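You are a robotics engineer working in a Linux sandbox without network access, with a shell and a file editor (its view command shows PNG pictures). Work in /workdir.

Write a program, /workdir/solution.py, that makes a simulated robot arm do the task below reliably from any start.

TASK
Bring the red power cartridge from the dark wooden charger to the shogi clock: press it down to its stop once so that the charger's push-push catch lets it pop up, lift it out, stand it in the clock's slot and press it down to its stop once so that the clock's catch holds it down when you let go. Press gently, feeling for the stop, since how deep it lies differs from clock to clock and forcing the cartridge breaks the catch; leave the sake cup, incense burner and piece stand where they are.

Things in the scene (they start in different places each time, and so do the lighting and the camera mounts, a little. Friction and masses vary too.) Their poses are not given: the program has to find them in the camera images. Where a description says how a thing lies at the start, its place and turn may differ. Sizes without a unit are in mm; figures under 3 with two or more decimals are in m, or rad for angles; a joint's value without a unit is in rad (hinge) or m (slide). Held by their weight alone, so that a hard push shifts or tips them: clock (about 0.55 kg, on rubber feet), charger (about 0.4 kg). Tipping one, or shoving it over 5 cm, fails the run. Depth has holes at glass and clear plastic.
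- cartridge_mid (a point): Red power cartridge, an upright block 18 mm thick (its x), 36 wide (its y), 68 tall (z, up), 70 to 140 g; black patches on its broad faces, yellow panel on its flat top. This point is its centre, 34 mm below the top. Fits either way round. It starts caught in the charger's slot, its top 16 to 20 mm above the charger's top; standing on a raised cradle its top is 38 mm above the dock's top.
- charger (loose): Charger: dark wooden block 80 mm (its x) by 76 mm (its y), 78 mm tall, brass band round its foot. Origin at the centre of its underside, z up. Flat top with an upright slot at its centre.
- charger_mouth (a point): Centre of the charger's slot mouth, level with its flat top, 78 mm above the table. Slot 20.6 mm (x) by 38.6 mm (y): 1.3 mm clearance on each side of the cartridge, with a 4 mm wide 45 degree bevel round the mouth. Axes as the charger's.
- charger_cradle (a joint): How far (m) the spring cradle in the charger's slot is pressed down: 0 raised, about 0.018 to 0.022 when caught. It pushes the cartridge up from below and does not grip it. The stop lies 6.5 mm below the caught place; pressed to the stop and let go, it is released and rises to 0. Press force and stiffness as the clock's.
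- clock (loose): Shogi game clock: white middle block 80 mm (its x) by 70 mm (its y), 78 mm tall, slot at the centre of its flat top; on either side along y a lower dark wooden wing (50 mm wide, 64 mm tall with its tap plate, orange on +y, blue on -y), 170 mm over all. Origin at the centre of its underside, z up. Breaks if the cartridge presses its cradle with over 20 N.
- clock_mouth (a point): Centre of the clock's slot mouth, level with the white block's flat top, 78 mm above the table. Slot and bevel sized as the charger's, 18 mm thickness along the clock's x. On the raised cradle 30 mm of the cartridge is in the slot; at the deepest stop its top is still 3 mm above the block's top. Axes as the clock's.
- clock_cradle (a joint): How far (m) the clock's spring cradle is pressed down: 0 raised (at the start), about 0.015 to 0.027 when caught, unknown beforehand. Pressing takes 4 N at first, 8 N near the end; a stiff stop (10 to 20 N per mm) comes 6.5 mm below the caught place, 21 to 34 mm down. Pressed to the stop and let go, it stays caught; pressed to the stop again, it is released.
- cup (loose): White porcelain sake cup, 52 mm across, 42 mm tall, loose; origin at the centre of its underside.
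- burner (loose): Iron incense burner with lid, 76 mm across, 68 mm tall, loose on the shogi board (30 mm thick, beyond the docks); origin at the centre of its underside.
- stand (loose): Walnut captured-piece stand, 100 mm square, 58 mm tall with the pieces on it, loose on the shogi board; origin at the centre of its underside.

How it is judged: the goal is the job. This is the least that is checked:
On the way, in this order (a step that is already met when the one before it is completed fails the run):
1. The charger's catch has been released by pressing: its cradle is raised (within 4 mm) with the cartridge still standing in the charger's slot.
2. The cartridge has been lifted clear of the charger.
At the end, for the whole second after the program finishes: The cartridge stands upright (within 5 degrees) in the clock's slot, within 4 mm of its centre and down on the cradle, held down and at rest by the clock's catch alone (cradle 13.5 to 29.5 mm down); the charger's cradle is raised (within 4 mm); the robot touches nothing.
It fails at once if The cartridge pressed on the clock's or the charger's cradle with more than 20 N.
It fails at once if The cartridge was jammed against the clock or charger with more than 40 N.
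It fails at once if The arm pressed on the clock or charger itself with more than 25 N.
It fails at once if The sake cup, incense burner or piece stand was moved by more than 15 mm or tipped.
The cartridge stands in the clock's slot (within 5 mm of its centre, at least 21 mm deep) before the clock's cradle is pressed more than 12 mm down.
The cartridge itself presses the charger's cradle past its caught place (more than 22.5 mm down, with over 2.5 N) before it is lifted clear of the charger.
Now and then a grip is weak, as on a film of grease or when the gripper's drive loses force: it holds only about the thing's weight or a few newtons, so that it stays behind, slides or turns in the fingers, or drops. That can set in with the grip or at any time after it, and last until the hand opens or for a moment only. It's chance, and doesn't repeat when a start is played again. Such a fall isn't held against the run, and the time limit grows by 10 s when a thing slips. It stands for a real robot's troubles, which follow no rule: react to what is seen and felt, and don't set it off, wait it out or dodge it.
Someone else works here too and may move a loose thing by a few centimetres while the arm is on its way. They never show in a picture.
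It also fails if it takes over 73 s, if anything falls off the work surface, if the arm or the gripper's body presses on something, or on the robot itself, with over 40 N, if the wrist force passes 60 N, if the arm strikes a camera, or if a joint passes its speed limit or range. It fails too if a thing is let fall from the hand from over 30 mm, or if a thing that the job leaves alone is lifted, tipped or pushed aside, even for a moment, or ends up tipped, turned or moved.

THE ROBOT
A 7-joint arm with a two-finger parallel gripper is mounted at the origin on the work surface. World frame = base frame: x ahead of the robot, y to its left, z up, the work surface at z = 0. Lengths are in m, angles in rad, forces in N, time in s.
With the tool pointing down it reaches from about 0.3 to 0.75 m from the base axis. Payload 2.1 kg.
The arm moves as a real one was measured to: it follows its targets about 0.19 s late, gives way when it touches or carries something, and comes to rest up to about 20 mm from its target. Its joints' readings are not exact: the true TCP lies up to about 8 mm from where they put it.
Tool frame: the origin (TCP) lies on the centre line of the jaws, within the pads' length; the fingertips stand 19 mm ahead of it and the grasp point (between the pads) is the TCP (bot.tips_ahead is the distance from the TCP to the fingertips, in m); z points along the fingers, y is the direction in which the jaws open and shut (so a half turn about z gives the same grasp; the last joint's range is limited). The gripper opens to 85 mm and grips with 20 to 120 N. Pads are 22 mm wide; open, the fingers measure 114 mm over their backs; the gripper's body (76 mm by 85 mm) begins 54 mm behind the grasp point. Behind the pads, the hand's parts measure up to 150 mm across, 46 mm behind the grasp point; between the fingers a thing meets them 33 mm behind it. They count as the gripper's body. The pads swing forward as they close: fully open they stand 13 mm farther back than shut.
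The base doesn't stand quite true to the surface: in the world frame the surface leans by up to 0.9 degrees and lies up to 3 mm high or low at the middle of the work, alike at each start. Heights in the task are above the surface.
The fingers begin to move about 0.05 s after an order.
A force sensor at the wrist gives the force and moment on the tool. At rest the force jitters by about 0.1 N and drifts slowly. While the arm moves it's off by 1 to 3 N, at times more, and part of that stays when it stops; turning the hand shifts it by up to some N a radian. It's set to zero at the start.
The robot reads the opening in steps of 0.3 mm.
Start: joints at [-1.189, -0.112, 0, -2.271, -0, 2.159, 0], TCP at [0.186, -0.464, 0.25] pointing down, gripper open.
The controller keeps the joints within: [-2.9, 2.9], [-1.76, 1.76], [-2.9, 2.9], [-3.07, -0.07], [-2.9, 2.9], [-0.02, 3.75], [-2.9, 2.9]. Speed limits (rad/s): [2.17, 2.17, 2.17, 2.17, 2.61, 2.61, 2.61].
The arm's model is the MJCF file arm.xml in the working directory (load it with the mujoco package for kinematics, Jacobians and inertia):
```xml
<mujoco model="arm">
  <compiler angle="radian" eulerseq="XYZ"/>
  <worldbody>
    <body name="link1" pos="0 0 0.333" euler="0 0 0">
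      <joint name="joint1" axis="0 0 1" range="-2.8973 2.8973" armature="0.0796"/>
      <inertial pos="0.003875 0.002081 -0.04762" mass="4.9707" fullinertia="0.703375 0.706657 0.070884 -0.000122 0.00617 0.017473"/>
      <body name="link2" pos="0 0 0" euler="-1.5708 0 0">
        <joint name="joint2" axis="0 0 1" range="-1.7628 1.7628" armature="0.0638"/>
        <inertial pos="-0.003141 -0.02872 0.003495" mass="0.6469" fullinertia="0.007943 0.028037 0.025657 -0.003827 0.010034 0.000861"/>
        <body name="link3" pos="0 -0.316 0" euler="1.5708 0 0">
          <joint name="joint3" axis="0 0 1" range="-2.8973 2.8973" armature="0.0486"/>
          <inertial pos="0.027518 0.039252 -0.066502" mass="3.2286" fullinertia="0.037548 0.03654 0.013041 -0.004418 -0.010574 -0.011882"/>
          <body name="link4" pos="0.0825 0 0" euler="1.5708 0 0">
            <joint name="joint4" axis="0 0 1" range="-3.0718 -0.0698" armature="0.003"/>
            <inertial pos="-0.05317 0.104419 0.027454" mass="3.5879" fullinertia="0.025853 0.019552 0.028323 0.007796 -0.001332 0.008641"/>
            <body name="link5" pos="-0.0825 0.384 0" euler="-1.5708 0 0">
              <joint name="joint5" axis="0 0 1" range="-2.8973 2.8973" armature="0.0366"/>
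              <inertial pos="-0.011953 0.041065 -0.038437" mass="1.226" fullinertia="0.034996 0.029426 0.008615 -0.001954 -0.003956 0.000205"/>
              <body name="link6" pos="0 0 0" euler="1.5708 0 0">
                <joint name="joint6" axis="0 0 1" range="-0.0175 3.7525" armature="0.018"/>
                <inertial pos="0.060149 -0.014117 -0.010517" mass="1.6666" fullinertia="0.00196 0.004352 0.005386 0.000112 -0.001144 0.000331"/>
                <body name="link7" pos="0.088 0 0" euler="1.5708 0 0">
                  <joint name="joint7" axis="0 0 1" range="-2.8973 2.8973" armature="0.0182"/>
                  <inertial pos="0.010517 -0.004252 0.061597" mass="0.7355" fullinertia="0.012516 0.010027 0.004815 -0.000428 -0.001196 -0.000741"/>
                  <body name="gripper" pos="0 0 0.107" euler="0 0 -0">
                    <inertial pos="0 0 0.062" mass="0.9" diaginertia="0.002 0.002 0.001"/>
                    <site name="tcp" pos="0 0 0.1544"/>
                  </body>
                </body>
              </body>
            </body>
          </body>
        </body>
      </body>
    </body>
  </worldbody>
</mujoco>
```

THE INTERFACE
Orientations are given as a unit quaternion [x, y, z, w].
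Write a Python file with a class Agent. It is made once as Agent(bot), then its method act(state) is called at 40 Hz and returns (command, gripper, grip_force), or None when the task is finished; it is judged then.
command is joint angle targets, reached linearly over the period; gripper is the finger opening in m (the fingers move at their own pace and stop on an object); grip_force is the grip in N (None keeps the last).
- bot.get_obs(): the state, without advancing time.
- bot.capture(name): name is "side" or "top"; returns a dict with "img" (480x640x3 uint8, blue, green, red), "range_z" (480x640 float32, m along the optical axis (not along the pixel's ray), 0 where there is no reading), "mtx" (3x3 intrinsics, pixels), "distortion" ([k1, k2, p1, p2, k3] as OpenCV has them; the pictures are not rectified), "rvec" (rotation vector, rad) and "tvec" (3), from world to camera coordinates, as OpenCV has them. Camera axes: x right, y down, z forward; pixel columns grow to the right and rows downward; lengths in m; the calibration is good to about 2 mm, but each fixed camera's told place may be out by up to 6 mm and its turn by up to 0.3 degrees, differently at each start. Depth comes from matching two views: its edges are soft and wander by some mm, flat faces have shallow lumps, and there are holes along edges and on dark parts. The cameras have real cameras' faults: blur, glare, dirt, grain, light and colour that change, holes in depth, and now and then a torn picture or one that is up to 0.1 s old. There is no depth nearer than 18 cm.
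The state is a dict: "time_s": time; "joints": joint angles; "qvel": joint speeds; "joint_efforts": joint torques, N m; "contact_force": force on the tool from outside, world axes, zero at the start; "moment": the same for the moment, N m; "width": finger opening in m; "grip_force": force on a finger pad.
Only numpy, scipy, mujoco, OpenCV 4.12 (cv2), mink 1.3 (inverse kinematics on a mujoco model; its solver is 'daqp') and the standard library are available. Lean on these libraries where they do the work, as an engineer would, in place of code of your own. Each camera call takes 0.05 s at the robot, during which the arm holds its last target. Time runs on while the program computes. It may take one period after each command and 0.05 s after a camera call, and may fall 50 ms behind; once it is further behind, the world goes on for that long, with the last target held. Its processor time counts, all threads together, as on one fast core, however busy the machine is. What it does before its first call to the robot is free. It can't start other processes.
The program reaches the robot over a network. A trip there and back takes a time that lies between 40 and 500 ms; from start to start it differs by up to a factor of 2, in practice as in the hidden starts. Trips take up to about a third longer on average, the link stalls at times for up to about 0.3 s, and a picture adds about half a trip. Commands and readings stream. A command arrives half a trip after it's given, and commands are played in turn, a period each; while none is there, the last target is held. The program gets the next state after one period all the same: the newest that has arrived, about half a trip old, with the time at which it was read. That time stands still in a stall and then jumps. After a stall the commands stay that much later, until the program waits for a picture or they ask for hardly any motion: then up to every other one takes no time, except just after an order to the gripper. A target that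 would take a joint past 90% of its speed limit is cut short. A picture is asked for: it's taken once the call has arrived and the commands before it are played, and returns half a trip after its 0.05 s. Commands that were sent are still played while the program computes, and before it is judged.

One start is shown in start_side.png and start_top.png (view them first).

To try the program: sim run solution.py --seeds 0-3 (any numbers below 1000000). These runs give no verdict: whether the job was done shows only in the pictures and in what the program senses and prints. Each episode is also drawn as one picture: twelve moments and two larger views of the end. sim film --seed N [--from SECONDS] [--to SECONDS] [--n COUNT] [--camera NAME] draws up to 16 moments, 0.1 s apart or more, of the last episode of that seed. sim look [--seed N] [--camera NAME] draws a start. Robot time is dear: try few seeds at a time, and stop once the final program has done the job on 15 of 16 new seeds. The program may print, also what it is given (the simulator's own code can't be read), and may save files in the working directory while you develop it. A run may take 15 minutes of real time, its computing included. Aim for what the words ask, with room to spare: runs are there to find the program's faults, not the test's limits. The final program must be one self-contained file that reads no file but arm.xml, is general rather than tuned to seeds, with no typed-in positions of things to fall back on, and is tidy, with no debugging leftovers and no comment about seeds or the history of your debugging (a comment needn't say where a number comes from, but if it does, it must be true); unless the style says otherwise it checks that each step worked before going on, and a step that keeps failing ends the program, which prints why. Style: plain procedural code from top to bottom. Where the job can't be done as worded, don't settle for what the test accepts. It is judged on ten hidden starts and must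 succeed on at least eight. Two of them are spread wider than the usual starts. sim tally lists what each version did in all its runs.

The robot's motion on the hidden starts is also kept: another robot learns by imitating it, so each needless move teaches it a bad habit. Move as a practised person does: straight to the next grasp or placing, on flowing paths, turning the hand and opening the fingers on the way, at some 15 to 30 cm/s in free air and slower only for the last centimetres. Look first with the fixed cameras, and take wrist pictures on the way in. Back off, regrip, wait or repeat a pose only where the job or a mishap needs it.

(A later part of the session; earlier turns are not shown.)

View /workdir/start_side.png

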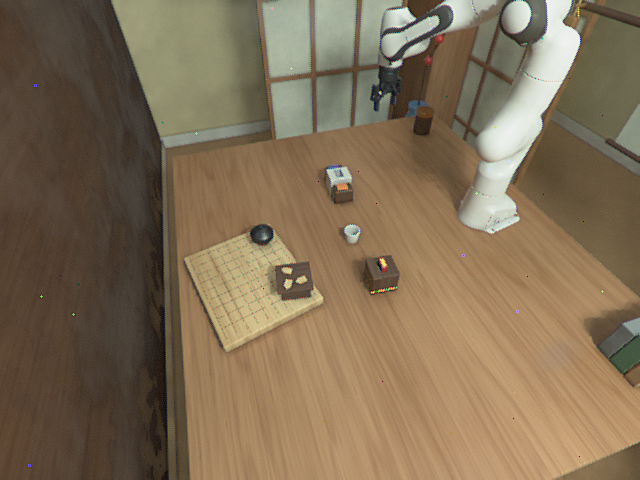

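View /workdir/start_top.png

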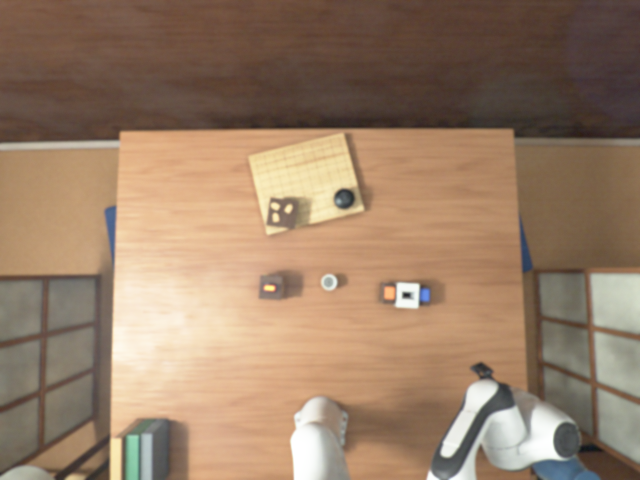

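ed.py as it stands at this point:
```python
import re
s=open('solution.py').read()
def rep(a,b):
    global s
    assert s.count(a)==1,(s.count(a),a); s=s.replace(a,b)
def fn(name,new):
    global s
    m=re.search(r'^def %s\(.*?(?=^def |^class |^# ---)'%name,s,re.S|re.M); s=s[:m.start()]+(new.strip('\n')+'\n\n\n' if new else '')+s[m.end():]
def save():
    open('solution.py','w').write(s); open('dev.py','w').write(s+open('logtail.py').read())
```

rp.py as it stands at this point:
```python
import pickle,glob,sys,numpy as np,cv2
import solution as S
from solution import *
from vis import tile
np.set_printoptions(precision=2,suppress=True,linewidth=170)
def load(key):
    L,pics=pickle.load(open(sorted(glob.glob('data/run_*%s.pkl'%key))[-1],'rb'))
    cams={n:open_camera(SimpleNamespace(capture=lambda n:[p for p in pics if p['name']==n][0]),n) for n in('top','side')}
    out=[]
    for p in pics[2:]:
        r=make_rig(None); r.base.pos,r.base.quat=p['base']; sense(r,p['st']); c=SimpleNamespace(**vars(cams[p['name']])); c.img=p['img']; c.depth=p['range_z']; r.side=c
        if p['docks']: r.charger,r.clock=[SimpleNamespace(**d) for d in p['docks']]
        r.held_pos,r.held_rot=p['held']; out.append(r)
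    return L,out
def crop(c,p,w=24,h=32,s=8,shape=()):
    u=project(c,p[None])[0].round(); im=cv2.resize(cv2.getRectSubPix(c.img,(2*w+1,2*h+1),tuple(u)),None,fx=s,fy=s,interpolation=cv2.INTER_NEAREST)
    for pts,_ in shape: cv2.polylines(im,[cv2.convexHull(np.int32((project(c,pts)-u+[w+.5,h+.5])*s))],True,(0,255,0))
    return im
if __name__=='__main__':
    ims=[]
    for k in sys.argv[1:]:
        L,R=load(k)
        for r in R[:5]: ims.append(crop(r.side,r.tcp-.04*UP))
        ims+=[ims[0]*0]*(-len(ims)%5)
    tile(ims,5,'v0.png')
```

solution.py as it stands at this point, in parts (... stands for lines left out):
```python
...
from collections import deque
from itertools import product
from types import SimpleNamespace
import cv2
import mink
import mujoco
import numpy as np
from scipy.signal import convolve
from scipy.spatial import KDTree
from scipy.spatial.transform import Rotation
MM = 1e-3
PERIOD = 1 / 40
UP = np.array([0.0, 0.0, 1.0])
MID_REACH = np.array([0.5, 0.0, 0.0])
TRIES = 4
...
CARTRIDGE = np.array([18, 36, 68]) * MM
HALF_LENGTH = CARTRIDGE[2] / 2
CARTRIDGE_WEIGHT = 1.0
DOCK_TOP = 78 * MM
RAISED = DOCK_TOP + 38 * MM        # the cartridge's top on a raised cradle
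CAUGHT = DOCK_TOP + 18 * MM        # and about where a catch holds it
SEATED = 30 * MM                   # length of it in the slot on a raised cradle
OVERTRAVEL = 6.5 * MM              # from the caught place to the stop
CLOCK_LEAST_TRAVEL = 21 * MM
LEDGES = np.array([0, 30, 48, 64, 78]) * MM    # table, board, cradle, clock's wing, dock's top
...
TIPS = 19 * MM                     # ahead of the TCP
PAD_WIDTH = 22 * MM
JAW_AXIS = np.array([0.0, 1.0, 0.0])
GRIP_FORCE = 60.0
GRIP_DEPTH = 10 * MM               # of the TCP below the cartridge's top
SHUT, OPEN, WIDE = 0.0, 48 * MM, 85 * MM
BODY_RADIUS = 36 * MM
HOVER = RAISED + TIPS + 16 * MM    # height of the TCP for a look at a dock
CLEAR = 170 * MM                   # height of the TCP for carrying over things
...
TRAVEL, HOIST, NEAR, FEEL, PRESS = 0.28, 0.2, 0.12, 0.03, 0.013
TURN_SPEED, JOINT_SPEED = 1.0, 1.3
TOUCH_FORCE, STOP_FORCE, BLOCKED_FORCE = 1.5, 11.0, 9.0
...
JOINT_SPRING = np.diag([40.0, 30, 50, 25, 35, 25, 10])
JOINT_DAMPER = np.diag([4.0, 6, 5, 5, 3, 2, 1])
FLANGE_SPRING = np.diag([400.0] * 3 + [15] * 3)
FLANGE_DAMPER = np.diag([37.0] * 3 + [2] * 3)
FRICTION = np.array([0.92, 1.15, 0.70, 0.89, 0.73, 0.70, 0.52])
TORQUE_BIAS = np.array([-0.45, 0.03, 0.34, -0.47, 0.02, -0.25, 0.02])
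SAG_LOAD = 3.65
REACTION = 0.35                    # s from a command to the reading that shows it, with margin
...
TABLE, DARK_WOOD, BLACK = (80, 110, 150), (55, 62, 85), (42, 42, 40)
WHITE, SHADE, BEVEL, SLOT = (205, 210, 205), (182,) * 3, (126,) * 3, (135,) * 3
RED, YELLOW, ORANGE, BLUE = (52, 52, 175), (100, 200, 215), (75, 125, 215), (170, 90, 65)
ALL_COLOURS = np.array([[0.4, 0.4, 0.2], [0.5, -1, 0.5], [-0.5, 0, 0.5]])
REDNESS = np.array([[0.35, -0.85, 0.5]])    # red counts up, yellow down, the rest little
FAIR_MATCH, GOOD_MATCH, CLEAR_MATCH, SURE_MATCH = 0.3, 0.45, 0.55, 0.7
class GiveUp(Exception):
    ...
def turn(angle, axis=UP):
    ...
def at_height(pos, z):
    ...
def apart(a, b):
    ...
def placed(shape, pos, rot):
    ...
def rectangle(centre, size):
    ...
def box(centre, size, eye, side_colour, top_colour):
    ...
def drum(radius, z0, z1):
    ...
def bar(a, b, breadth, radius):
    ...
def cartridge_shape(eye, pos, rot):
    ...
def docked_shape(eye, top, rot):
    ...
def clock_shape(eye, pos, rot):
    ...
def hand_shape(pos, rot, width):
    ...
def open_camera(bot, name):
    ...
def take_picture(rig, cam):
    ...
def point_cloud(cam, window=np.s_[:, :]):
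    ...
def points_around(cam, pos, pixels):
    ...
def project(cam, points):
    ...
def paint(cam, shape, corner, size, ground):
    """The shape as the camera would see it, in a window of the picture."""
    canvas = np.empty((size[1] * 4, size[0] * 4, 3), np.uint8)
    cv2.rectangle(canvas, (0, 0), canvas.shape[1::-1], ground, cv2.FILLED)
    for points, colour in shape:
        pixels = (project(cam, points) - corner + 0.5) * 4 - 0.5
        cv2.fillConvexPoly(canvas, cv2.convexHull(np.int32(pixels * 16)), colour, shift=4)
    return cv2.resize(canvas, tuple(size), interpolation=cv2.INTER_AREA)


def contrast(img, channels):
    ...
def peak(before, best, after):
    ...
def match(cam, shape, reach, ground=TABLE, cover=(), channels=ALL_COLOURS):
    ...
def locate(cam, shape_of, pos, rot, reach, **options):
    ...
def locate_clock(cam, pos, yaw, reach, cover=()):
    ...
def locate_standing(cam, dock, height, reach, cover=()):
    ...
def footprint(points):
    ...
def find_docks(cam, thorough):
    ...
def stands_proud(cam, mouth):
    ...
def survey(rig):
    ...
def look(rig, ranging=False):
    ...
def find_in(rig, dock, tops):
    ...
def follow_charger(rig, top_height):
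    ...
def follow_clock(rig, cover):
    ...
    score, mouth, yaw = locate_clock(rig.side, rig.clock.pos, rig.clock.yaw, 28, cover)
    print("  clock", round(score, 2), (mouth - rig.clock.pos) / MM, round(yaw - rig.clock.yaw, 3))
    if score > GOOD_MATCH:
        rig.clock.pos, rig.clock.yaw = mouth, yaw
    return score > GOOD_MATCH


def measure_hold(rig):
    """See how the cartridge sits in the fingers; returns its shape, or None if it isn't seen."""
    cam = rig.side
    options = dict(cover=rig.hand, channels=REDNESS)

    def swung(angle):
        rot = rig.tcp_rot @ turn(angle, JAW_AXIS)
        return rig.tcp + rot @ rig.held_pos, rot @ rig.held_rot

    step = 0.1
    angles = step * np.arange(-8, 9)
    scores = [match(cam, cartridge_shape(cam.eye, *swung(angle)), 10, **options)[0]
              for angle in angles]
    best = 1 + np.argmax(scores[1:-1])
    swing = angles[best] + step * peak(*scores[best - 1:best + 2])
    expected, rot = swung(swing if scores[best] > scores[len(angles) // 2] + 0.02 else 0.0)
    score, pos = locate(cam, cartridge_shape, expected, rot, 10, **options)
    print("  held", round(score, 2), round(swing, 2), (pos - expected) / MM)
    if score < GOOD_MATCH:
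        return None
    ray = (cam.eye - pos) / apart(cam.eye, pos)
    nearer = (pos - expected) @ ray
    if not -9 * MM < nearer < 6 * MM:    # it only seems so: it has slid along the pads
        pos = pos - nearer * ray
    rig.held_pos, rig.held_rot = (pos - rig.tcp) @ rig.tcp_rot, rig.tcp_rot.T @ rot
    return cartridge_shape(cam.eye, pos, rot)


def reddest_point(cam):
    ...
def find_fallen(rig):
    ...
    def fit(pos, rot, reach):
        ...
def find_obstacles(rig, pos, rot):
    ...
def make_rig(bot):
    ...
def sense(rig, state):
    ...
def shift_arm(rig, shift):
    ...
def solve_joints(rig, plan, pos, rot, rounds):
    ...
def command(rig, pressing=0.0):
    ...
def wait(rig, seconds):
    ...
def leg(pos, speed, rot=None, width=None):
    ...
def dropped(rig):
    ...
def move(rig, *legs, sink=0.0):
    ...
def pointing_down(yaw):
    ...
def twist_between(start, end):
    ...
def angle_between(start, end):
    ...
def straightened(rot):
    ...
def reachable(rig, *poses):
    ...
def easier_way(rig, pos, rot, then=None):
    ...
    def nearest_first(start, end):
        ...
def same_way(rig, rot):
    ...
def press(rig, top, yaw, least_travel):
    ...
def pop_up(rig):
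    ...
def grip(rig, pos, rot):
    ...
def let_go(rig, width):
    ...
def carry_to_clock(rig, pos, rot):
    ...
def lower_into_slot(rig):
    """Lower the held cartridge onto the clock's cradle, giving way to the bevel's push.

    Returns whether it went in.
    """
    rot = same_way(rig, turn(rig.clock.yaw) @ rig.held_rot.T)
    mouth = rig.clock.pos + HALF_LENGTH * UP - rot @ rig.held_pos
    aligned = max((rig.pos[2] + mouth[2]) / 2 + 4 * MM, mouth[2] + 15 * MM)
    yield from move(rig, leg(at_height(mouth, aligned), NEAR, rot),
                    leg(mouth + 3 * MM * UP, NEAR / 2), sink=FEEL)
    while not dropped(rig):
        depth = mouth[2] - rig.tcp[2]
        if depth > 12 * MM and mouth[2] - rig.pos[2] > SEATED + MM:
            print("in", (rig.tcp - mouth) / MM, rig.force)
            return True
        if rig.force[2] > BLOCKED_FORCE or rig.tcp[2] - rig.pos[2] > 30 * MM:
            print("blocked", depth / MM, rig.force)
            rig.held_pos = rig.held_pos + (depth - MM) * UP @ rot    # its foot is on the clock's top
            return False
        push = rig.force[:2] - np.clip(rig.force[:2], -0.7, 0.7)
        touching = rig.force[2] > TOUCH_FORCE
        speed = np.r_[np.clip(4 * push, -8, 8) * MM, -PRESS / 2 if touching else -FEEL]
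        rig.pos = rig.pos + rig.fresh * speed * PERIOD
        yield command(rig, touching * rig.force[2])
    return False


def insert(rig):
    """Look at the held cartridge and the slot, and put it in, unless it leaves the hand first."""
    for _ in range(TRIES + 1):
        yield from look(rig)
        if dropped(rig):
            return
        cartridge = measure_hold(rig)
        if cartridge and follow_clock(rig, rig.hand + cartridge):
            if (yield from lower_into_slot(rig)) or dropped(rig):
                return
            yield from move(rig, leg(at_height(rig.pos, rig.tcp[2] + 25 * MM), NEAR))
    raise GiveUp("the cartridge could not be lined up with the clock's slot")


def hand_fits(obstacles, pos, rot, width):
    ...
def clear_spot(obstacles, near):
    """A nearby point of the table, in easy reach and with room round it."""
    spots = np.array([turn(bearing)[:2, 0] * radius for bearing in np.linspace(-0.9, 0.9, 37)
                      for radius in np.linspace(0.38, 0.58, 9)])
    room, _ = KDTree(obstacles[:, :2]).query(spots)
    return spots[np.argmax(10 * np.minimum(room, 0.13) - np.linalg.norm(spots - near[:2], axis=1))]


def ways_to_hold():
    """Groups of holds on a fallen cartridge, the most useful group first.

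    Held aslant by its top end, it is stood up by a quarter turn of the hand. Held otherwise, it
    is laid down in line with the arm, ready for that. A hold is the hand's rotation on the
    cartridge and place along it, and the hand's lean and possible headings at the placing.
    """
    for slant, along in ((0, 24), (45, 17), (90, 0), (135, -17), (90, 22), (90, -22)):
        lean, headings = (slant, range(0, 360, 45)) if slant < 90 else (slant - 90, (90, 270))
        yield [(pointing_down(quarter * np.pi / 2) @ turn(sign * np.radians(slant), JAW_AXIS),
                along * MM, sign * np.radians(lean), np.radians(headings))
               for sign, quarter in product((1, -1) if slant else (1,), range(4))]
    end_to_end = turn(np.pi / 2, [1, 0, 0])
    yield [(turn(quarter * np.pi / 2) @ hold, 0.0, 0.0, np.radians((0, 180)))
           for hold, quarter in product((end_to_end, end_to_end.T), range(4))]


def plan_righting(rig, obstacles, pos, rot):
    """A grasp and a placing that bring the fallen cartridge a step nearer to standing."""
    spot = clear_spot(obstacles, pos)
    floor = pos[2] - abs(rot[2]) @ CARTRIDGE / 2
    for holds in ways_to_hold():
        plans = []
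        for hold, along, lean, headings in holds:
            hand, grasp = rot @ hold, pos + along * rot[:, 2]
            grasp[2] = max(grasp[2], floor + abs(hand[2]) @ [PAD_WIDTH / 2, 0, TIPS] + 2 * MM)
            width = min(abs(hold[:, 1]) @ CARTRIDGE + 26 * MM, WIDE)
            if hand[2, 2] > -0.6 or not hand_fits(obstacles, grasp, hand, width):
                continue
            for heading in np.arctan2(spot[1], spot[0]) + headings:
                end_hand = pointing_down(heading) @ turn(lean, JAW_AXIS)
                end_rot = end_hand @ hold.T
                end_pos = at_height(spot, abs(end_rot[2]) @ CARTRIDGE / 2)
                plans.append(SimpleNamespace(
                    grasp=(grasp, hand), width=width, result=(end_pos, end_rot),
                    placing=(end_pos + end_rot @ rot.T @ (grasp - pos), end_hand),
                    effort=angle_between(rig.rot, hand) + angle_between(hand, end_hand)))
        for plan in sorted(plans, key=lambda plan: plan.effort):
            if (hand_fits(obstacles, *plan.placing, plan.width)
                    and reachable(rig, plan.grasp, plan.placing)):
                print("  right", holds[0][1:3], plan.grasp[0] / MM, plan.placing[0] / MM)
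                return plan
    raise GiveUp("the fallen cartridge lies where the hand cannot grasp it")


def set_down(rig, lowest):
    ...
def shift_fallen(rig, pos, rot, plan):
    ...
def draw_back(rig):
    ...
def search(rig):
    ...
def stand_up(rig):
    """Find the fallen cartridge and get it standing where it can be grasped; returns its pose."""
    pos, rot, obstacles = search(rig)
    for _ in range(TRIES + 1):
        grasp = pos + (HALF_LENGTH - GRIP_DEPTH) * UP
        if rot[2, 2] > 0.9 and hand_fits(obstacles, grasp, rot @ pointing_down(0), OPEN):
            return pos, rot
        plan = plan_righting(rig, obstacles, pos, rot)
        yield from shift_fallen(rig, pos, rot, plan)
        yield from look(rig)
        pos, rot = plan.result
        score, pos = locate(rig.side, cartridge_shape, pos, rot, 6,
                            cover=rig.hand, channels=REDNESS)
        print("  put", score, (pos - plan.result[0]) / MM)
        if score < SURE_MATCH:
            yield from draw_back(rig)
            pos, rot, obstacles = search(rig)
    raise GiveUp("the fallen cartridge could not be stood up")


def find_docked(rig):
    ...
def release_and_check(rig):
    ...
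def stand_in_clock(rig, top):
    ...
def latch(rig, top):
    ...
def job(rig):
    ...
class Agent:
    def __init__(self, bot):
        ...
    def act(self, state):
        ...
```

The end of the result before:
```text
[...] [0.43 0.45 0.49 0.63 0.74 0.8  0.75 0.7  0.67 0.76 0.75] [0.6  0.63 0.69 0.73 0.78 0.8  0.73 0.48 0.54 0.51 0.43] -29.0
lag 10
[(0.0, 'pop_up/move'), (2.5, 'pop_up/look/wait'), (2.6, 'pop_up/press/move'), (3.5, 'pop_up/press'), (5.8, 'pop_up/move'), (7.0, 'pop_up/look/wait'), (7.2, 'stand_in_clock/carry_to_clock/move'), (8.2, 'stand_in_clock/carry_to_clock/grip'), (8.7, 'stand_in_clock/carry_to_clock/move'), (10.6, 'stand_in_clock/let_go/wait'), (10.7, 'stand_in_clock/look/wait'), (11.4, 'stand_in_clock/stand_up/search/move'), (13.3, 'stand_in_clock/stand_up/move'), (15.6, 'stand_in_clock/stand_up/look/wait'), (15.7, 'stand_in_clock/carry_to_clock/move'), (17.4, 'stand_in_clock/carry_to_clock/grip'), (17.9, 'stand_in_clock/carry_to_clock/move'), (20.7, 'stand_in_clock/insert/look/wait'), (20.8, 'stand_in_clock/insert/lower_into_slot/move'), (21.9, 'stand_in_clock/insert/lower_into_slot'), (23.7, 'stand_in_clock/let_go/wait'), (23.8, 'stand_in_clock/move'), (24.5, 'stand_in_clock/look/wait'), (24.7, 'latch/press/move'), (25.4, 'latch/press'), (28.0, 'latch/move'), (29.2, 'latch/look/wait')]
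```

```bash
cd /workdir; python - <<'E'
from ed import *
fn('measure_hold','''
def measure_hold(rig, margin):
    """See how the cartridge sits in the fingers; returns its shape, or None if it isn't seen.

    It is taken to have swung between the pads if that betters the match by the margin.
    """
    cam, fits = rig.side, []
    for angle in 0.14 * np.arange(-5, 6):
        swung = rig.tcp_rot @ turn(angle, JAW_AXIS)
        expected, rot = rig.tcp + swung @ rig.held_pos, swung @ rig.held_rot
        score, pos = locate(cam, cartridge_shape, expected, rot, 9, cover=rig.hand, channels=REDNESS)
        fits.append((score - margin * (angle != 0) - 0.05 * abs(angle), expected, pos, rot))
    score, expected, pos, rot = max(fits, key=lambda fit: fit[0])
    print("  held", np.array([f[0] for f in fits]), (pos - expected) / MM)
    if score < GOOD_MATCH:
        return None
    ray = (cam.eye - pos) / apart(cam.eye, pos)
    nearer = (pos - expected) @ ray
    if not -10 * MM < nearer < 6 * MM:    # it only seems so: it has slid along the pads
        pos = pos - nearer * ray
    rig.held_pos, rig.held_rot = (pos - rig.tcp) @ rig.tcp_rot, rig.tcp_rot.T @ rot
    return cartridge_shape(cam.eye, pos, rot)
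''')
rep('''    for _ in range(TRIES + 1):
        yield from look(rig)
        if dropped''','''    for attempt in range(TRIES + 1):
        yield from look(rig)
        if dropped''')
rep('measure_hold(rig)\n','measure_hold(rig, margin=0.005 if attempt else 0.03)\n')
rep('''        if depth > 12 * MM and mouth[2] - rig.pos[2] > SEATED + MM:''','''        blocked = rig.force[2] > BLOCKED_FORCE or rig.tcp[2] - rig.pos[2] > 30 * MM
        if depth > 12 * MM and (blocked or mouth[2] - rig.pos[2] > SEATED + MM):''')
rep('''        if rig.force[2] > BLOCKED_FORCE or rig.tcp[2] - rig.pos[2] > 30 * MM:''','        if blocked:')
rep('''    for points, colour in shape:
        pixels = (project(cam, points) - corner + 0.5) * 4 - 0.5
''','''    for points, colour in shape:
        pixels = (project(cam, points) - corner + 0.5) * 4 - 0.5
''')
save()
E
cat > slip.py <<'E'
_g=grip; _n=[0]
def grip(rig,pos,rot):
    _n[0]+=1
    if _n[0]>1: return (yield from _g(rig,pos,rot))
    p,R=rig.pos.copy(),rig.rot
    yield from move(rig,leg(p+SLIDE*UP,NEAR,R@turn(SWING,JAW_AXIS)))
    ok=yield from _g(rig,pos,rot)
    rig.held_pos,rig.held_rot=(pos-p)@R,R.T@rot
    return ok
E
F='grep -v -e hand -e shift -e drawn'
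(cat dev.py; echo 'SLIDE,SWING=.014,0'; cat slip.py) > dev2.py; sim run dev2.py --seeds 10-11 | $F
(cat dev.py; echo 'SLIDE,SWING=.004,.3'; cat slip.py) > dev2.py; sim run dev2.py --seeds 12-13| $F
(cat dev.py; echo 'WHEN=[14]'; sed 's/when+7/when+16/' drop.py) > dev2.py; sim run dev2.py --seeds 14-14| $F
(cat dev.py; echo 'WHEN=[72]'; cat drop.py) > dev2.py; sim run dev2.py --seeds 8-8| grep -v -e '  hand' -e shift
```

```text
seed 10: ran (21.65 s, 0.33 s of it while the program computed)
  peaks (forces smoothed over 0.04 s; joint_speed as a share of its limit): {'wrist_N': 12.42, 'joint_speed': 0.37}
  printed:
      charger 0.92 [ 0.36  0.12 18.  ]
      in [(0.92, array([ 0.36,  0.12, 18.  ])), (0.55, array([-5.02, -4.17, 38.  ]))]
    press 0.4 8.2
      in [(0.49, array([ 7.42,  4.17, 18.  ])), (0.86, array([ 1.61,  1.72, 38.  ]))]
      grip 16.172 59.46882949559949 [-0.43  0.09  0.55]
      held [0.68 0.71 0.73 0.76 0.82 0.89 0.87 0.81 0.65 0.69 0.56] [ 5.33 17.79  0.  ]
      clock 0.78 [-0.25  0.15  0.  ] -0.008
    in [  0.27   1.09 -25.18] [ 0.12  0.1  -0.23]
      in [(0.92, array([-0.44, -2.37, 38.  ]))]
    press 1.0 23.1
      in [(0.62, array([ -4.96, -16.18,  12.  ])), (0.79, array([-2.22, -8.07, 17.  ])), (0.84, array([-1.2 , -4.47, 22.  ])), (0.67, array([ 3.89, 11.88, 38.  ]))]
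    Done: the clock's catch holds the cartridge.
    /workdir/data/run_1799218830637.pkl
seed 11: ran (22.27 s, 0.35 s of it while the program computed)
  peaks (forces smoothed over 0.04 s; joint_speed as a share of its limit): {'wrist_N': 12.28, 'joint_speed': 0.38}
  printed:
      charger 0.95 [ 0.05  0.81 18.  ]
      in [(0.95, array([ 0.05,  0.81, 18.  ])), (0.73, array([ 6.08, 11.58, 38.  ]))]
    press -0.6 7.7
      in [(0.82, array([ -7.95, -13.39,  18.  ])), (0.91, array([-0.72,  0.55, 38.  ]))]
      grip 16.483 58.70382162742317 [ 0.3  -1.01 -0.25]
      held [0.73 0.78 0.8  0.83 0.85 0.92 0.88 0.75 0.71 0.68 0.5 ] [ 4.75 18.59  0.  ]
      clock 0.79 [-0.24  0.59  0.  ] -0.014
    in [  1.46  -0.84 -25.66] [0.58 0.15 0.32]
      in [(0.86, array([ 0.76, -0.63, 38.  ]))]
    press 0.6 26.8
      in [(0.74, array([-0.86, -6.57, 12.  ])), (0.8, array([-0.41, -3.59, 17.  ])), (0.79, array([ 0.42, -0.29, 22.  ])), (0.58, array([ 5.59, 17.08, 38.  ]))]
    Done: the clock's catch holds the cartridge.
    /workdir/data/run_1799218830900.pkl
2 run
seed 12: ran (22.22 s, 0.35 s of it while the program computed)
  peaks (forces smoothed over 0.04 s; joint_speed as a share of its limit): {'wrist_N': 12.41, 'joint_speed': 0.51}
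  printed:
      charger 0.91 [ 0.31  0.87 18.  ]
      in [(0.91, array([ 0.31,  0.87, 18.  ])), (0.67, array([ 5.15, 25.02, 38.  ]))]
    press -0.6 8.0
      in [(0.77, array([ -5.27, -28.69,  18.  ])), (0.89, array([ 0.08, -2.57, 38.  ]))]
      grip 17.105 61.38970971107483 [ 0.94 -0.43  1.03]
      held [0.69 0.71 0.79 0.84 0.76 0.68 0.64 0.6  0.52 0.56 0.41] [0.22 3.95 0.  ]
      clock 0.74 [0.11 0.4  0.  ] 0.002
    in [ -0.32   1.06 -21.76] [0.33 0.34 0.4 ]
      in [(0.84, array([-1.41,  0.92, 38.  ]))]
    press 0.4 24.2
      in [(0.71, array([-3.2 , -5.61, 12.  ])), (0.8, array([-1.98, -1.71, 17.  ])), (0.86, array([-1.2 ,  0.62, 22.  ])), (0.67, array([ 1.94, 10.66, 38.  ]))]
    Done: the clock's catch holds the cartridge.
    /workdir/data/run_1799218864704.pkl
seed 13: ran (21.95 s, 0.36 s of it while the program computed)
  peaks (forces smoothed over 0.04 s; joint_speed as a share of its limit): {'wrist_N': 12.18, 'joint_speed': 0.47}; upsets: ['clock was moved 32 mm at 11.6 s']
  printed:
      charger 0.91 [ 0.23  0.41 18.  ]
      in [(0.91, array([ 0.23,  0.41, 18.  ])), (0.62, array([ 5.05, 23.98, 38.  ]))]
    press -1.3 8.3
      in [(0.8, array([ -4.39, -24.08,  18.  ])), (0.92, array([ 0.43, -0.28, 38.  ]))]
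      grip 16.794 61.135443449020386 [ 0.83 -0.13  0.03]
      held [0.64 0.66 0.68 0.73 0.72 0.66 0.42 0.37 0.52 0.51 0.39] [-0.09  2.76  0.  ]
      clock 0.74 [-17.43 -27.07   0.  ] -0.007
    in [  0.19   1.26 -25.09] [0.3  0.51 0.37]
      in [(0.79, array([ 0.06,  0.08, 38.  ]))]
    press -1.1 22.6
      in [(0.74, array([-3.97, -6.32, 12.  ])), (0.8, array([-2.07, -2.5 , 17.  ])), (0.87, array([-0.52, -0.05, 22.  ])), (0.74, array([ 4.15,  7.58, 38.  ]))]
    Done: the clock's catch holds the cartridge.
    /workdir/data/run_1799218864357.pkl
2 run
seed 14: ran (25.2 s, 0.36 s of it while the program computed)
  peaks (forces smoothed over 0.04 s; joint_speed as a share of its limit): {'wrist_N': 12.2, 'joint_speed': 0.29}
  printed:
      charger 0.92 [-0.13 -0.26 18.  ]
      in [(0.92, array([-0.13, -0.26, 18.  ])), (0.51, array([-3.47, -4.02, 38.  ]))]
    press 0.3 8.0
      in [(0.49, array([ 5.41,  5.7 , 18.  ])), (0.88, array([-0.  ,  0.68, 38.  ]))]
      grip 17.105 61.59975528717041 [-0.29  0.27  1.62]
    INJECT at 14
      in [(0.19, array([ 0.74,  8.97, 38.  ]))]
      in [(0.4, array([ 5.81,  6.19, 18.  ])), (0.85, array([-0.25,  1.83, 38.  ]))]
      grip 17.105 61.79971933364868 [-0.2  -0.17  1.79]
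      held [0.47 0.47 0.55 0.63 0.72 0.84 0.72 0.46 0.34 0.29 0.23] [-2.99 -5.66  0.  ]
      clock 0.77 [0.16 0.18 0.  ] 0.001
    in [ -0.39  -0.49 -25.29] [-0.29  0.21  0.04]
      in [(0.79, array([ 0.25,  0.98, 38.  ]))]
    press 0.4 27.7
      in [(0.79, array([-3.26, -2.62, 12.  ])), (0.83, array([-1.24, -0.2 , 17.  ])), (0.87, array([ 0.82,  2.28, 22.  ])), (0.46, array([-5.84, -2.75, 38.  ]))]
    Done: the clock's catch holds the cartridge.
    /workdir/data/run_1799218902869.pkl
1 run
seed 8: ran (55.59 s, 0.86 s of it while the program computed)
  peaks (forces smoothed over 0.04 s; joint_speed as a share of its limit): {'wrist_N': 13.74, 'joint_speed': 0.49}; upsets: ['clock was moved 16 mm at 12.6 s']
  printed:
      charger 0.9 [ 0.06  0.15 18.  ]
      in [(0.9, array([ 0.06,  0.15, 18.  ])), (0.63, array([ 6.35, 10.14, 38.  ]))]
    press -0.5 8.4
      in [(0.84, array([ -7.83, -10.85,  18.  ])), (0.84, array([-0.76,  0.4 , 38.  ]))]
      grip 17.105 61.70584559440613 [0.26 0.2  1.67]
    INJECT at 72
      in [(0.31, array([-4.65, 19.64, 38.  ]))]
      in [(0.26, array([-6.74,  0.98, 18.  ])), (0.26, array([-1.19, 14.16, 38.  ]))]
      clock 0.72 [ 9.36 13.14  0.  ] 0.009
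      in [(0.31, array([ 5.27, 15.7 , 38.  ]))]
      in [(0.26, array([-5.68,  0.23, 18.  ])), (0.24, array([-0.89, 14.18, 38.  ]))]
    The cartridge slipped from the hand.
      fallen 0.78 [443.3  -20.64   9.  ] [-0.96 -0.29  0.  ] [-0. -0. -1.] [[451.94 -17.2   18.21]
     [439.34  -1.82  14.14]]
      right (0.0, 0.0) [443.3  -20.64  21.  ] [373.03 157.71  21.  ]
      grip 65.621 67.08793044090271 [-2.56 -0.03 14.95]
      put 0.9340084791183472 [-1.62 -3.64  0.  ]
      right (0.0, np.float64(0.0)) [371.41 154.07  21.  ] [373.03 157.71  21.  ]
      grip 34.521 61.113595962524414 [-1.42 -0.51  5.6 ]
      put 0.9058864712715149 [ 1.7  -0.32  0.  ]
      right (0.0, np.float64(0.0)) [374.73 157.39  21.  ] [373.03 157.71  21.  ]
      grip 34.521 60.9062397480011 [-2.18 -0.07  6.23]
      put 0.8979550004005432 [ 1.84 -1.25  0.  ]
      right (0.0, np.float64(0.0)) [374.87 156.46  21.  ] [373.03 157.71  21.  ]
      grip 34.521 61.07565522193909 [0.23 0.48 0.47]
      put 0.9065204858779907 [ 1.82 -1.15  0.  ]
      right (0.0, np.float64(0.0)) [374.85 156.57  21.  ] [373.03 157.71  21.  ]
      grip 34.521 61.013174057006836 [-2.57 -0.2  10.99]
      put 0.899469256401062 [ 1.46 -1.15  0.  ]
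    Stopped: the fallen cartridge could not be stood up.
    /workdir/data/run_1799218976116.pkl
seed 8 drawn, picture: /workdir/pics/film_30_8.png
1 run
```

```bash
cd /workdir; python - <<'E'
from ed import *
fn('ways_to_hold','''
def ways_to_hold():
    """Groups of holds on a fallen cartridge, the most useful group first.

    Held aslant by its top end, it is stood up by a quarter turn of the hand. Held otherwise, it
    is laid down in the open, ready for that. A hold is the hand's rotation on the cartridge,
    its place along the cartridge and its lean at the placing.
    """
    for slant, along, lean in ((0, 24, 0), (45, 17, 45), (90, 0, 0), (135, -17, 45),
                               (90, 22, 0), (90, -22, 0)):
        yield [(pointing_down(quarter * np.pi / 2) @ turn(sign * np.radians(slant), JAW_AXIS),
                along * MM, sign * np.radians(lean))
               for sign, quarter in product((1, -1) if slant else (1,), range(4))]
    end_to_end = turn(np.pi / 2, [1, 0, 0])
    yield [(turn(quarter * np.pi / 2) @ hold, 0.0, 0.0)
           for hold, quarter in product((end_to_end, end_to_end.T), range(4))]


def leads_on(rig, obstacles, plan):
    """Whether the plan can be carried out and leaves the cartridge ready for the next grasp."""
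    if not hand_fits(obstacles, *plan.placing, plan.width):
        return False
    pos, rot = plan.result
    if rot[2, 2] > 0.9:
        return reachable(rig, plan.grasp, plan.placing)
    slanted = pointing_down(np.arctan2(rot[1, 2], rot[0, 2]) + np.pi / 2) @ turn(np.pi / 4, JAW_AXIS)
    grasp = pos + 17 * MM * rot[:, 2] + 12 * MM * UP
    return hand_fits(obstacles, grasp, slanted, WIDE) and any(
        reachable(rig, plan.grasp, plan.placing, (grasp, hand))
        for hand in (slanted, slanted @ turn(np.pi)))
''')
rep('for hold, along, lean, headings in holds','for hold, along, lean in holds')
rep('for heading in np.arctan2(spot[1], spot[0]) + headings:','for heading in np.arange(8) * np.pi / 4:')
rep('''            if (hand_fits(obstacles, *plan.placing, plan.width)
                    and reachable(rig, plan.grasp, plan.placing)):''','            if leads_on(rig, obstacles, plan):')
rep('np.linspace(0.38, 0.58, 9)','np.linspace(0.40, 0.60, 9)')
save()
E
cat > m.py <<'E'
from rp import *; import time,io,contextlib
L,R=load('6116'); i=[j for j,r in enumerate(R) if r.side.name=='top'][0]; r=R[i+1]; r.top=R[i].side
s,p0,rot0=find_fallen(r); ob=find_obstacles(r,p0,rot0)
a=np.array([1.,0,0]); print('slant z',(pointing_down(np.pi/2)@turn(np.pi/4,JAW_AXIS))[:,2])
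rng=np.random.default_rng(0); T=KDTree(ob[:,:2]); res=[]
lies = [np.eye(3), turn(np.pi, [1, 0, 0]), turn(np.pi / 2, [1, 0, 0]), turn(np.pi / 2, [0, 1, 0])]
while len(res)<80:
    k=rng.choice([0,1,2,3,3,3]); rot=turn(rng.uniform(0,6.3))@lies[k]; pos=np.r_[rng.uniform(.35,.65),rng.uniform(-.3,.3),abs(rot[2])@CARTRIDGE/2]; dd=T.query(pos[:2])[0]
    if not .03<dd<.12: continue
    r.plan.update(r.state['joints']); r.pos,r.rot=r.tcp,r.tcp_rot; n=0; t0=time.process_time(); P0=pos
    try:
      with contextlib.redirect_stdout(io.StringIO()):
        while n<6 and not(rot[2,2]>.9 and hand_fits(ob,pos+.024*UP,rot@pointing_down(0),OPEN)):
            pl=plan_righting(r,ob,pos,rot); n+=1
            for e,er in (pl.grasp,pl.placing,(at_height(pl.placing[0],CLEAR),straightened(pl.placing[1]))):
                tw=twist_between(r.rot,er)
                for u in np.linspace(0,1,20): solve_joints(r,r.plan,r.pos+u*(e-r.pos),turn(u,tw)@r.rot,2)
                r.pos,r.rot=e,er
            pos,rot=pl.result
    except GiveUp: n=-1; print('fail',k,P0,dd)
    res.append((k,n,time.process_time()-t0))
res=np.array(res)
for k in range(4): print(k,res[res[:,0]==k,1])
print(res[:,2].max())
E
OMP_NUM_THREADS=1 python m.py
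(cat dev.py; echo 'WHEN=[32,38,55,66,80]'; cat drop.py) > dev2.py; sim run dev2.py --seeds 15-18| grep -v -e '  hand' -e shift -e '  in' -e drawn
```

```text
  fallen 0.77 [446.45 -19.24   9.  ] [-0.96 -0.29  0.  ] [-0. -0. -1.] [[455.09 -15.8   18.21]
 [439.34  -1.82  14.14]]
slant z [-0.71  0.   -0.71]
fail 1 [0.64 0.26 0.03] 0.041846179165370444
0 [0. 0. 0. 0. 0. 0. 0. 0. 0. 0.]
1 [ 6.  2. -1.  2.  2.  2.  2.  2.  2.]
2 [2. 6. 2. 1. 1. 2. 6. 6. 1. 6. 2. 1. 6. 6. 2. 2. 6.]
3 [1. 6. 2. 2. 2. 1. 1. 2. 1. 2. 2. 2. 1. 1. 2. 1. 6. 2. 2. 2. 2. 1. 2. 1. 2. 2. 2. 2. 1. 1. 2. 1. 1. 6. 2. 2. 1. 2. 2. 1. 6. 1. 2. 2.]
0.5150769749999999
seed 15: ran (50.79 s, 0.78 s of it while the program computed)
  peaks (forces smoothed over 0.04 s; joint_speed as a share of its limit): {'wrist_N': 12.64, 'joint_speed': 0.56}
  printed:
      charger 0.96 [-0.01  0.08 18.  ]
    press -2.3 8.4
      grip 17.105 61.046855449676514 [ 1.13 -0.29  1.62]
    INJECT at 80
      clock 0.79 [0.09 0.1  0.  ] 0.001
    The cartridge slipped from the hand.
      fallen 0.9 [ 417.83 -161.35    9.  ] [-0.94 -0.35  0.  ] [-0. -0. -1.] [[ 433.79 -154.12   15.84]
     [ 448.56 -144.31   14.5 ]]
      right (0.0, np.float64(0.0)) [ 417.83 -161.35   21.  ] [387.56 -98.96  21.  ]
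      grip 34.521 61.22022271156311 [-2.3   0.16 10.38]
      put 0.8900619149208069 [0.71 2.11 0.  ]
      right (0.017, np.float64(0.7853981633974483)) [ 376.25 -108.87   23.21] [ 377.51 -109.01   51.  ]
      grip 33.89900000000001 59.52754144091159 [-1.86 -1.37  4.54]
      put 0.8710771203041077 [7.43 4.13 0.  ]
      grip 17.105 58.73242199420929 [ 0.46 -0.14  0.01]
      held [0.49 0.62 0.59 0.75 0.86 0.89 0.8  0.75 0.72 0.69 0.65] [-1.24 -1.09  0.  ]
      clock 0.73 [-0.15  0.57  0.  ] -0.005
    press -0.8 22.7
    Done: the clock's catch holds the cartridge.
    /workdir/data/run_1799219068173.pkl
seed 16: ran (47.74 s, 0.91 s of it while the program computed)
  peaks (forces smoothed over 0.04 s; joint_speed as a share of its limit): {'wrist_N': 12.37, 'joint_speed': 0.55}; upsets: ['clock was moved 20 mm at 36.9 s']
  printed:
      charger 0.9 [-0.12  0.62 18.  ]
    press -2.3 8.5
      grip 17.105 61.4299750328064 [1.31 1.32 0.77]
    INJECT at 32
      clock 0.76 [-0.04  0.01  0.  ] -0.005
    The cartridge slipped from the hand.
      fallen 0.81 [ 620.47 -157.12   96.  ] [ 0.17 -0.99  0.  ] [0.99 0.17 0.  ] [[ 618.48 -153.62  102.3 ]
     [ 625.93 -145.03   86.45]]
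      right (0.0, 0.0) [ 620.47 -157.12   99.  ] [ 450.22 -217.48   21.  ]
      grip 68.731 65.97002106718719 [-1.65  1.71  9.32]
      put 0.8727431893348694 [ 4.34 -1.67  0.  ]
      right (0.017, np.float64(0.7853981633974483)) [ 454.56 -236.16   23.21] [ 450.22 -212.27   51.  ]
      grip 17.105 60.13094186782837 [-0.5   0.21  1.87]
      put 0.8643980026245117 [-0.21 -8.2   0.  ]
      grip 17.105 58.903124928474426 [-1.21  0.52  5.87]
      held [0.66 0.7  0.75 0.79 0.8  0.87 0.73 0.51 0.48 0.16 0.53] [-1.6  -2.18  0.  ]
      clock 0.76 [19.71 -3.78  0.  ] 0.003
    press 1.4 24.9
    Done: the clock's catch holds the cartridge.
    /workdir/data/run_1799219064435.pkl
seed 17: ran (52.23 s, 0.74 s of it while the program computed)
  peaks (forces smoothed over 0.04 s; joint_speed as a share of its limit): {'wrist_N': 11.73, 'joint_speed': 0.65}
  printed:
      charger 0.85 [-0.08  0.54 18.  ]
    press -2.5 8.0
      grip 17.105 61.44430875778198 [0.68 0.02 0.51]
    INJECT at 32
      clock 0.68 [0.05 0.69 0.  ] -0.021
    The cartridge slipped from the hand.
      fallen 0.89 [569.55 208.02   9.  ] [0.83 0.55 0.  ] [ 0.  0. -1.] [[543.47 195.19  15.36]
     [550.73 185.09  17.57]]
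      right (0.022, np.float64(0.0)) [587.91 220.14  21.  ] [499.65 363.11  21.  ]
      grip 34.521 61.74488067626953 [-1.81 -0.86  1.93]
      put 0.8617551326751709 [ 2.37 -8.99  0.  ]
      right (0.017, np.float64(0.7853981633974483)) [497.02 354.12  23.21] [463.44 363.11  51.  ]
      grip 33.89900000000001 59.55413828793098 [-0.98 -0.31  1.25]
      put 0.7856959700584412 [ 9.26 -3.91  0.  ]
      grip 17.105 60.494409799575806 [0.42 0.06 0.84]
      held [0.62 0.65 0.67 0.71 0.75 0.82 0.79 0.73 0.6  0.62 0.34] [-2.12  1.23  0.  ]
      clock 0.64 [ 0.18 -0.48  0.  ] 0.009
    press 2.0 34.7
    Done: the clock's catch holds the cartridge.
    /workdir/data/run_1799219071912.pkl
seed 18: ran (70.74 s, 1.75 s of it while the program computed)
  peaks (forces smoothed over 0.04 s; joint_speed as a share of its limit): {'wrist_N': 13.05, 'joint_speed': 0.62}; upsets: ['clock was moved 35 mm at 15.2 s']
  printed:
      charger 0.94 [ 0.05  0.62 18.  ]
    press -1.1 7.7
      grip 17.105 61.29131555557251 [0.59 0.31 1.44]
    INJECT at 32
    The cartridge slipped from the hand.
      grip 16.483 59.55440282821655 [-0.95  0.22  2.46]
      held [0.66 0.68 0.67 0.64 0.55 0.44 0.39 0.66 0.79 0.43 0.37] [-1.77  7.77  0.  ]
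      clock 0.76 [30.98 17.23  0.  ] 0.002
      clock 0.66 [ 0.02 -0.11  0.  ] 0.001
    The cartridge slipped from the hand.
      fallen 0.73 [537.   217.56  98.  ] [ 0.  0. -1.] [-0.96  0.29  0.  ] [[531.59 203.67 109.81]
     [547.51 245.47 100.77]]
      right (-0.017, np.float64(0.7853981633974483)) [537.   217.56 115.  ] [382.42 305.11  18.  ]
      grip 16.483 59.70554172992706 [-0.02 -0.13  2.18]
      put 0.3620523512363434 [-11.49  -9.18   0.  ]
      fallen 0.85 [384.31 328.7   34.  ] [ 0. -0. -1.] [1. 0. 0.] [[385.98 313.27  64.83]
     [385.58 346.8   17.1 ]]
      right (-0.017, np.float64(0.7853981633974483)) [384.31 328.7   51.  ] [362.32 239.14  18.  ]
      grip 17.416 59.3850964307785 [ 0.08  0.32 -0.  ]
      put 0.8799965381622314 [-2.1  -5.15  0.  ]
      right (0.017, np.float64(0.7853981633974483)) [360.22 199.99  23.21] [362.32 227.36  51.  ]
      grip 17.105 59.48104798793793 [-0.67  0.64  1.48]
      put 0.9181362986564636 [ -1.46 -11.24   0.  ]
      grip 17.105 58.50476861000061 [-0.23 -0.08  3.14]
      held [0.53 0.49 0.53 0.6  0.66 0.85 0.8  0.61 0.57 0.57 0.62] [-1.34  0.44  0.  ]
      clock 0.75 [0.01 0.21 0.  ] -0.002
    press -1.0 32.5
    Done: the clock's catch holds the cartridge.
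    /workdir/data/run_1799219094565.pkl
4 run
```

```bash
cd /workdir; python - <<'E'
from rp import *
L,R=load('4565'); print([(round(r.state['time_s'],1),r.side.name) for r in R])
tile([crop(r.side,p,w=26,h=34,s=7) for r,p in [(R[2],R[2].charger.pos+.03*UP),(R[3],R[3].tcp-.03*UP),(R[4],R[4].clock.pos+.03*UP),(R[5],R[5].clock.pos),(R[6],R[6].clock.pos)]],5,'v0.png')
E
sed -i 's/^    except GiveUp: n=-1/      if n==6:\n        sl=pointing_down(np.arctan2(rot[1,2],rot[0,2])+np.pi\/2)@turn(np.pi\/4,JAW_AXIS); g=at_height(pos+.017*rot[:,2],.0232); print("loop",pos,rot[:,2],r.plan.q,[(hand_fits(ob,g,h,.062),reachable(r,(g,h))) for h in (sl,sl@turn(np.pi))])\n&/' m.py; OMP_NUM_THREADS=1 python m.py
```

View /workdir/v0.png

```text
[(3.0, 'side'), (7.3, 'side'), (10.7, 'side'), (16.2, 'side'), (21.6, 'side'), (23.6, 'top'), (23.9, 'side'), (33.6, 'side'), (35.2, 'top'), (35.5, 'side'), (46.0, 'side'), (56.4, 'side'), (60.8, 'side'), (63.9, 'side'), (69.2, 'side')]
  fallen 0.77 [446.45 -19.24   9.  ] [-0.96 -0.29  0.  ] [-0. -0. -1.] [[455.09 -15.8   18.21]
 [439.34  -1.82  14.14]]
slant z [-0.71  0.   -0.71]
loop [0.39 0.17 0.01] [-0.71 -0.71  0.  ] [ 0.4  -0.19  0.   -2.56 -0.01  2.36 -0.38] [(True, False), (True, False)]
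loop [0.38 0.24 0.02] [-0.71 -0.71  0.  ] [ 0.55 -0.11  0.   -2.48 -0.01  2.35 -0.23] [(True, False), (True, False)]
loop [ 0.34 -0.26  0.01] [-1.  0.  0.] [-0.63 -0.21  0.   -2.58 -0.02  2.36 -0.61] [(True, False), (True, True)]
loop [0.39 0.17 0.01] [-0.71 -0.71  0.  ] [ 0.4  -0.19  0.   -2.56 -0.01  2.36 -0.38] [(True, False), (True, False)]
loop [0.38 0.24 0.02] [ 1. -0.  0.] [ 0.55 -0.11  0.   -2.48 -0.01  2.35  0.55] [(False, False), (False, True)]
fail 1 [0.64 0.26 0.03] 0.041846179165370444
loop [0.39 0.17 0.02] [-0.71 -0.71  0.  ] [ 0.4  -0.19  0.   -2.56 -0.01  2.36 -0.38] [(True, False), (True, False)]
loop [0.39 0.17 0.02] [-0.71 -0.71  0.  ] [ 0.4  -0.19  0.   -2.56 -0.01  2.36 -0.38] [(True, False), (True, False)]
loop [0.39 0.17 0.02] [-0.71 -0.71  0.  ] [ 0.4  -0.19  0.   -2.56 -0.01  2.36 -0.38] [(True, False), (True, False)]
loop [0.39 0.17 0.02] [-0.71 -0.71  0.  ] [ 0.4  -0.19  0.   -2.56 -0.01  2.36 -0.38] [(True, False), (True, False)]
loop [ 0.34 -0.26  0.01] [-1.  0.  0.] [-0.63 -0.21  0.   -2.58 -0.02  2.36 -0.61] [(True, False), (True, True)]
loop [ 0.34 -0.26  0.02] [-1.  0.  0.] [-0.63 -0.21  0.   -2.58 -0.02  2.36 -0.61] [(True, False), (True, True)]
loop [ 0.34 -0.26  0.01] [-1.  0.  0.] [-0.63 -0.21  0.   -2.58 -0.02  2.36 -0.61] [(True, False), (True, True)]
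0 [0. 0. 0. 0. 0. 0. 0. 0. 0. 0.]
1 [ 6.  2. -1.  2.  2.  2.  2.  2.  2.]
2 [2. 6. 2. 1. 1. 2. 6. 6. 1. 6. 2. 1. 6. 6. 2. 2. 6.]
3 [1. 6. 2. 2. 2. 1. 1. 2. 1. 2. 2. 2. 1. 1. 2. 1. 6. 2. 2. 2. 2. 1. 2. 1. 2. 2. 2. 2. 1. 1. 2. 1. 1. 6. 2. 2. 1. 2. 2. 1. 6. 1. 2. 2.]
0.4973675049999997
```

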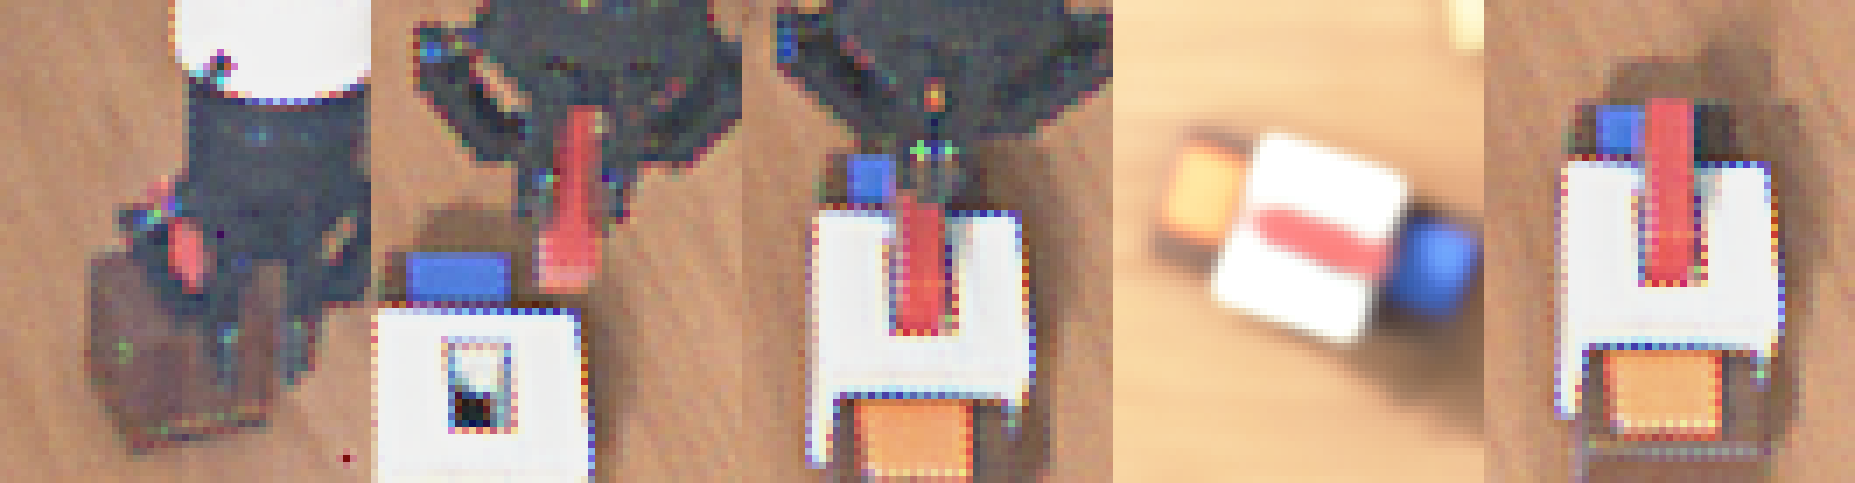

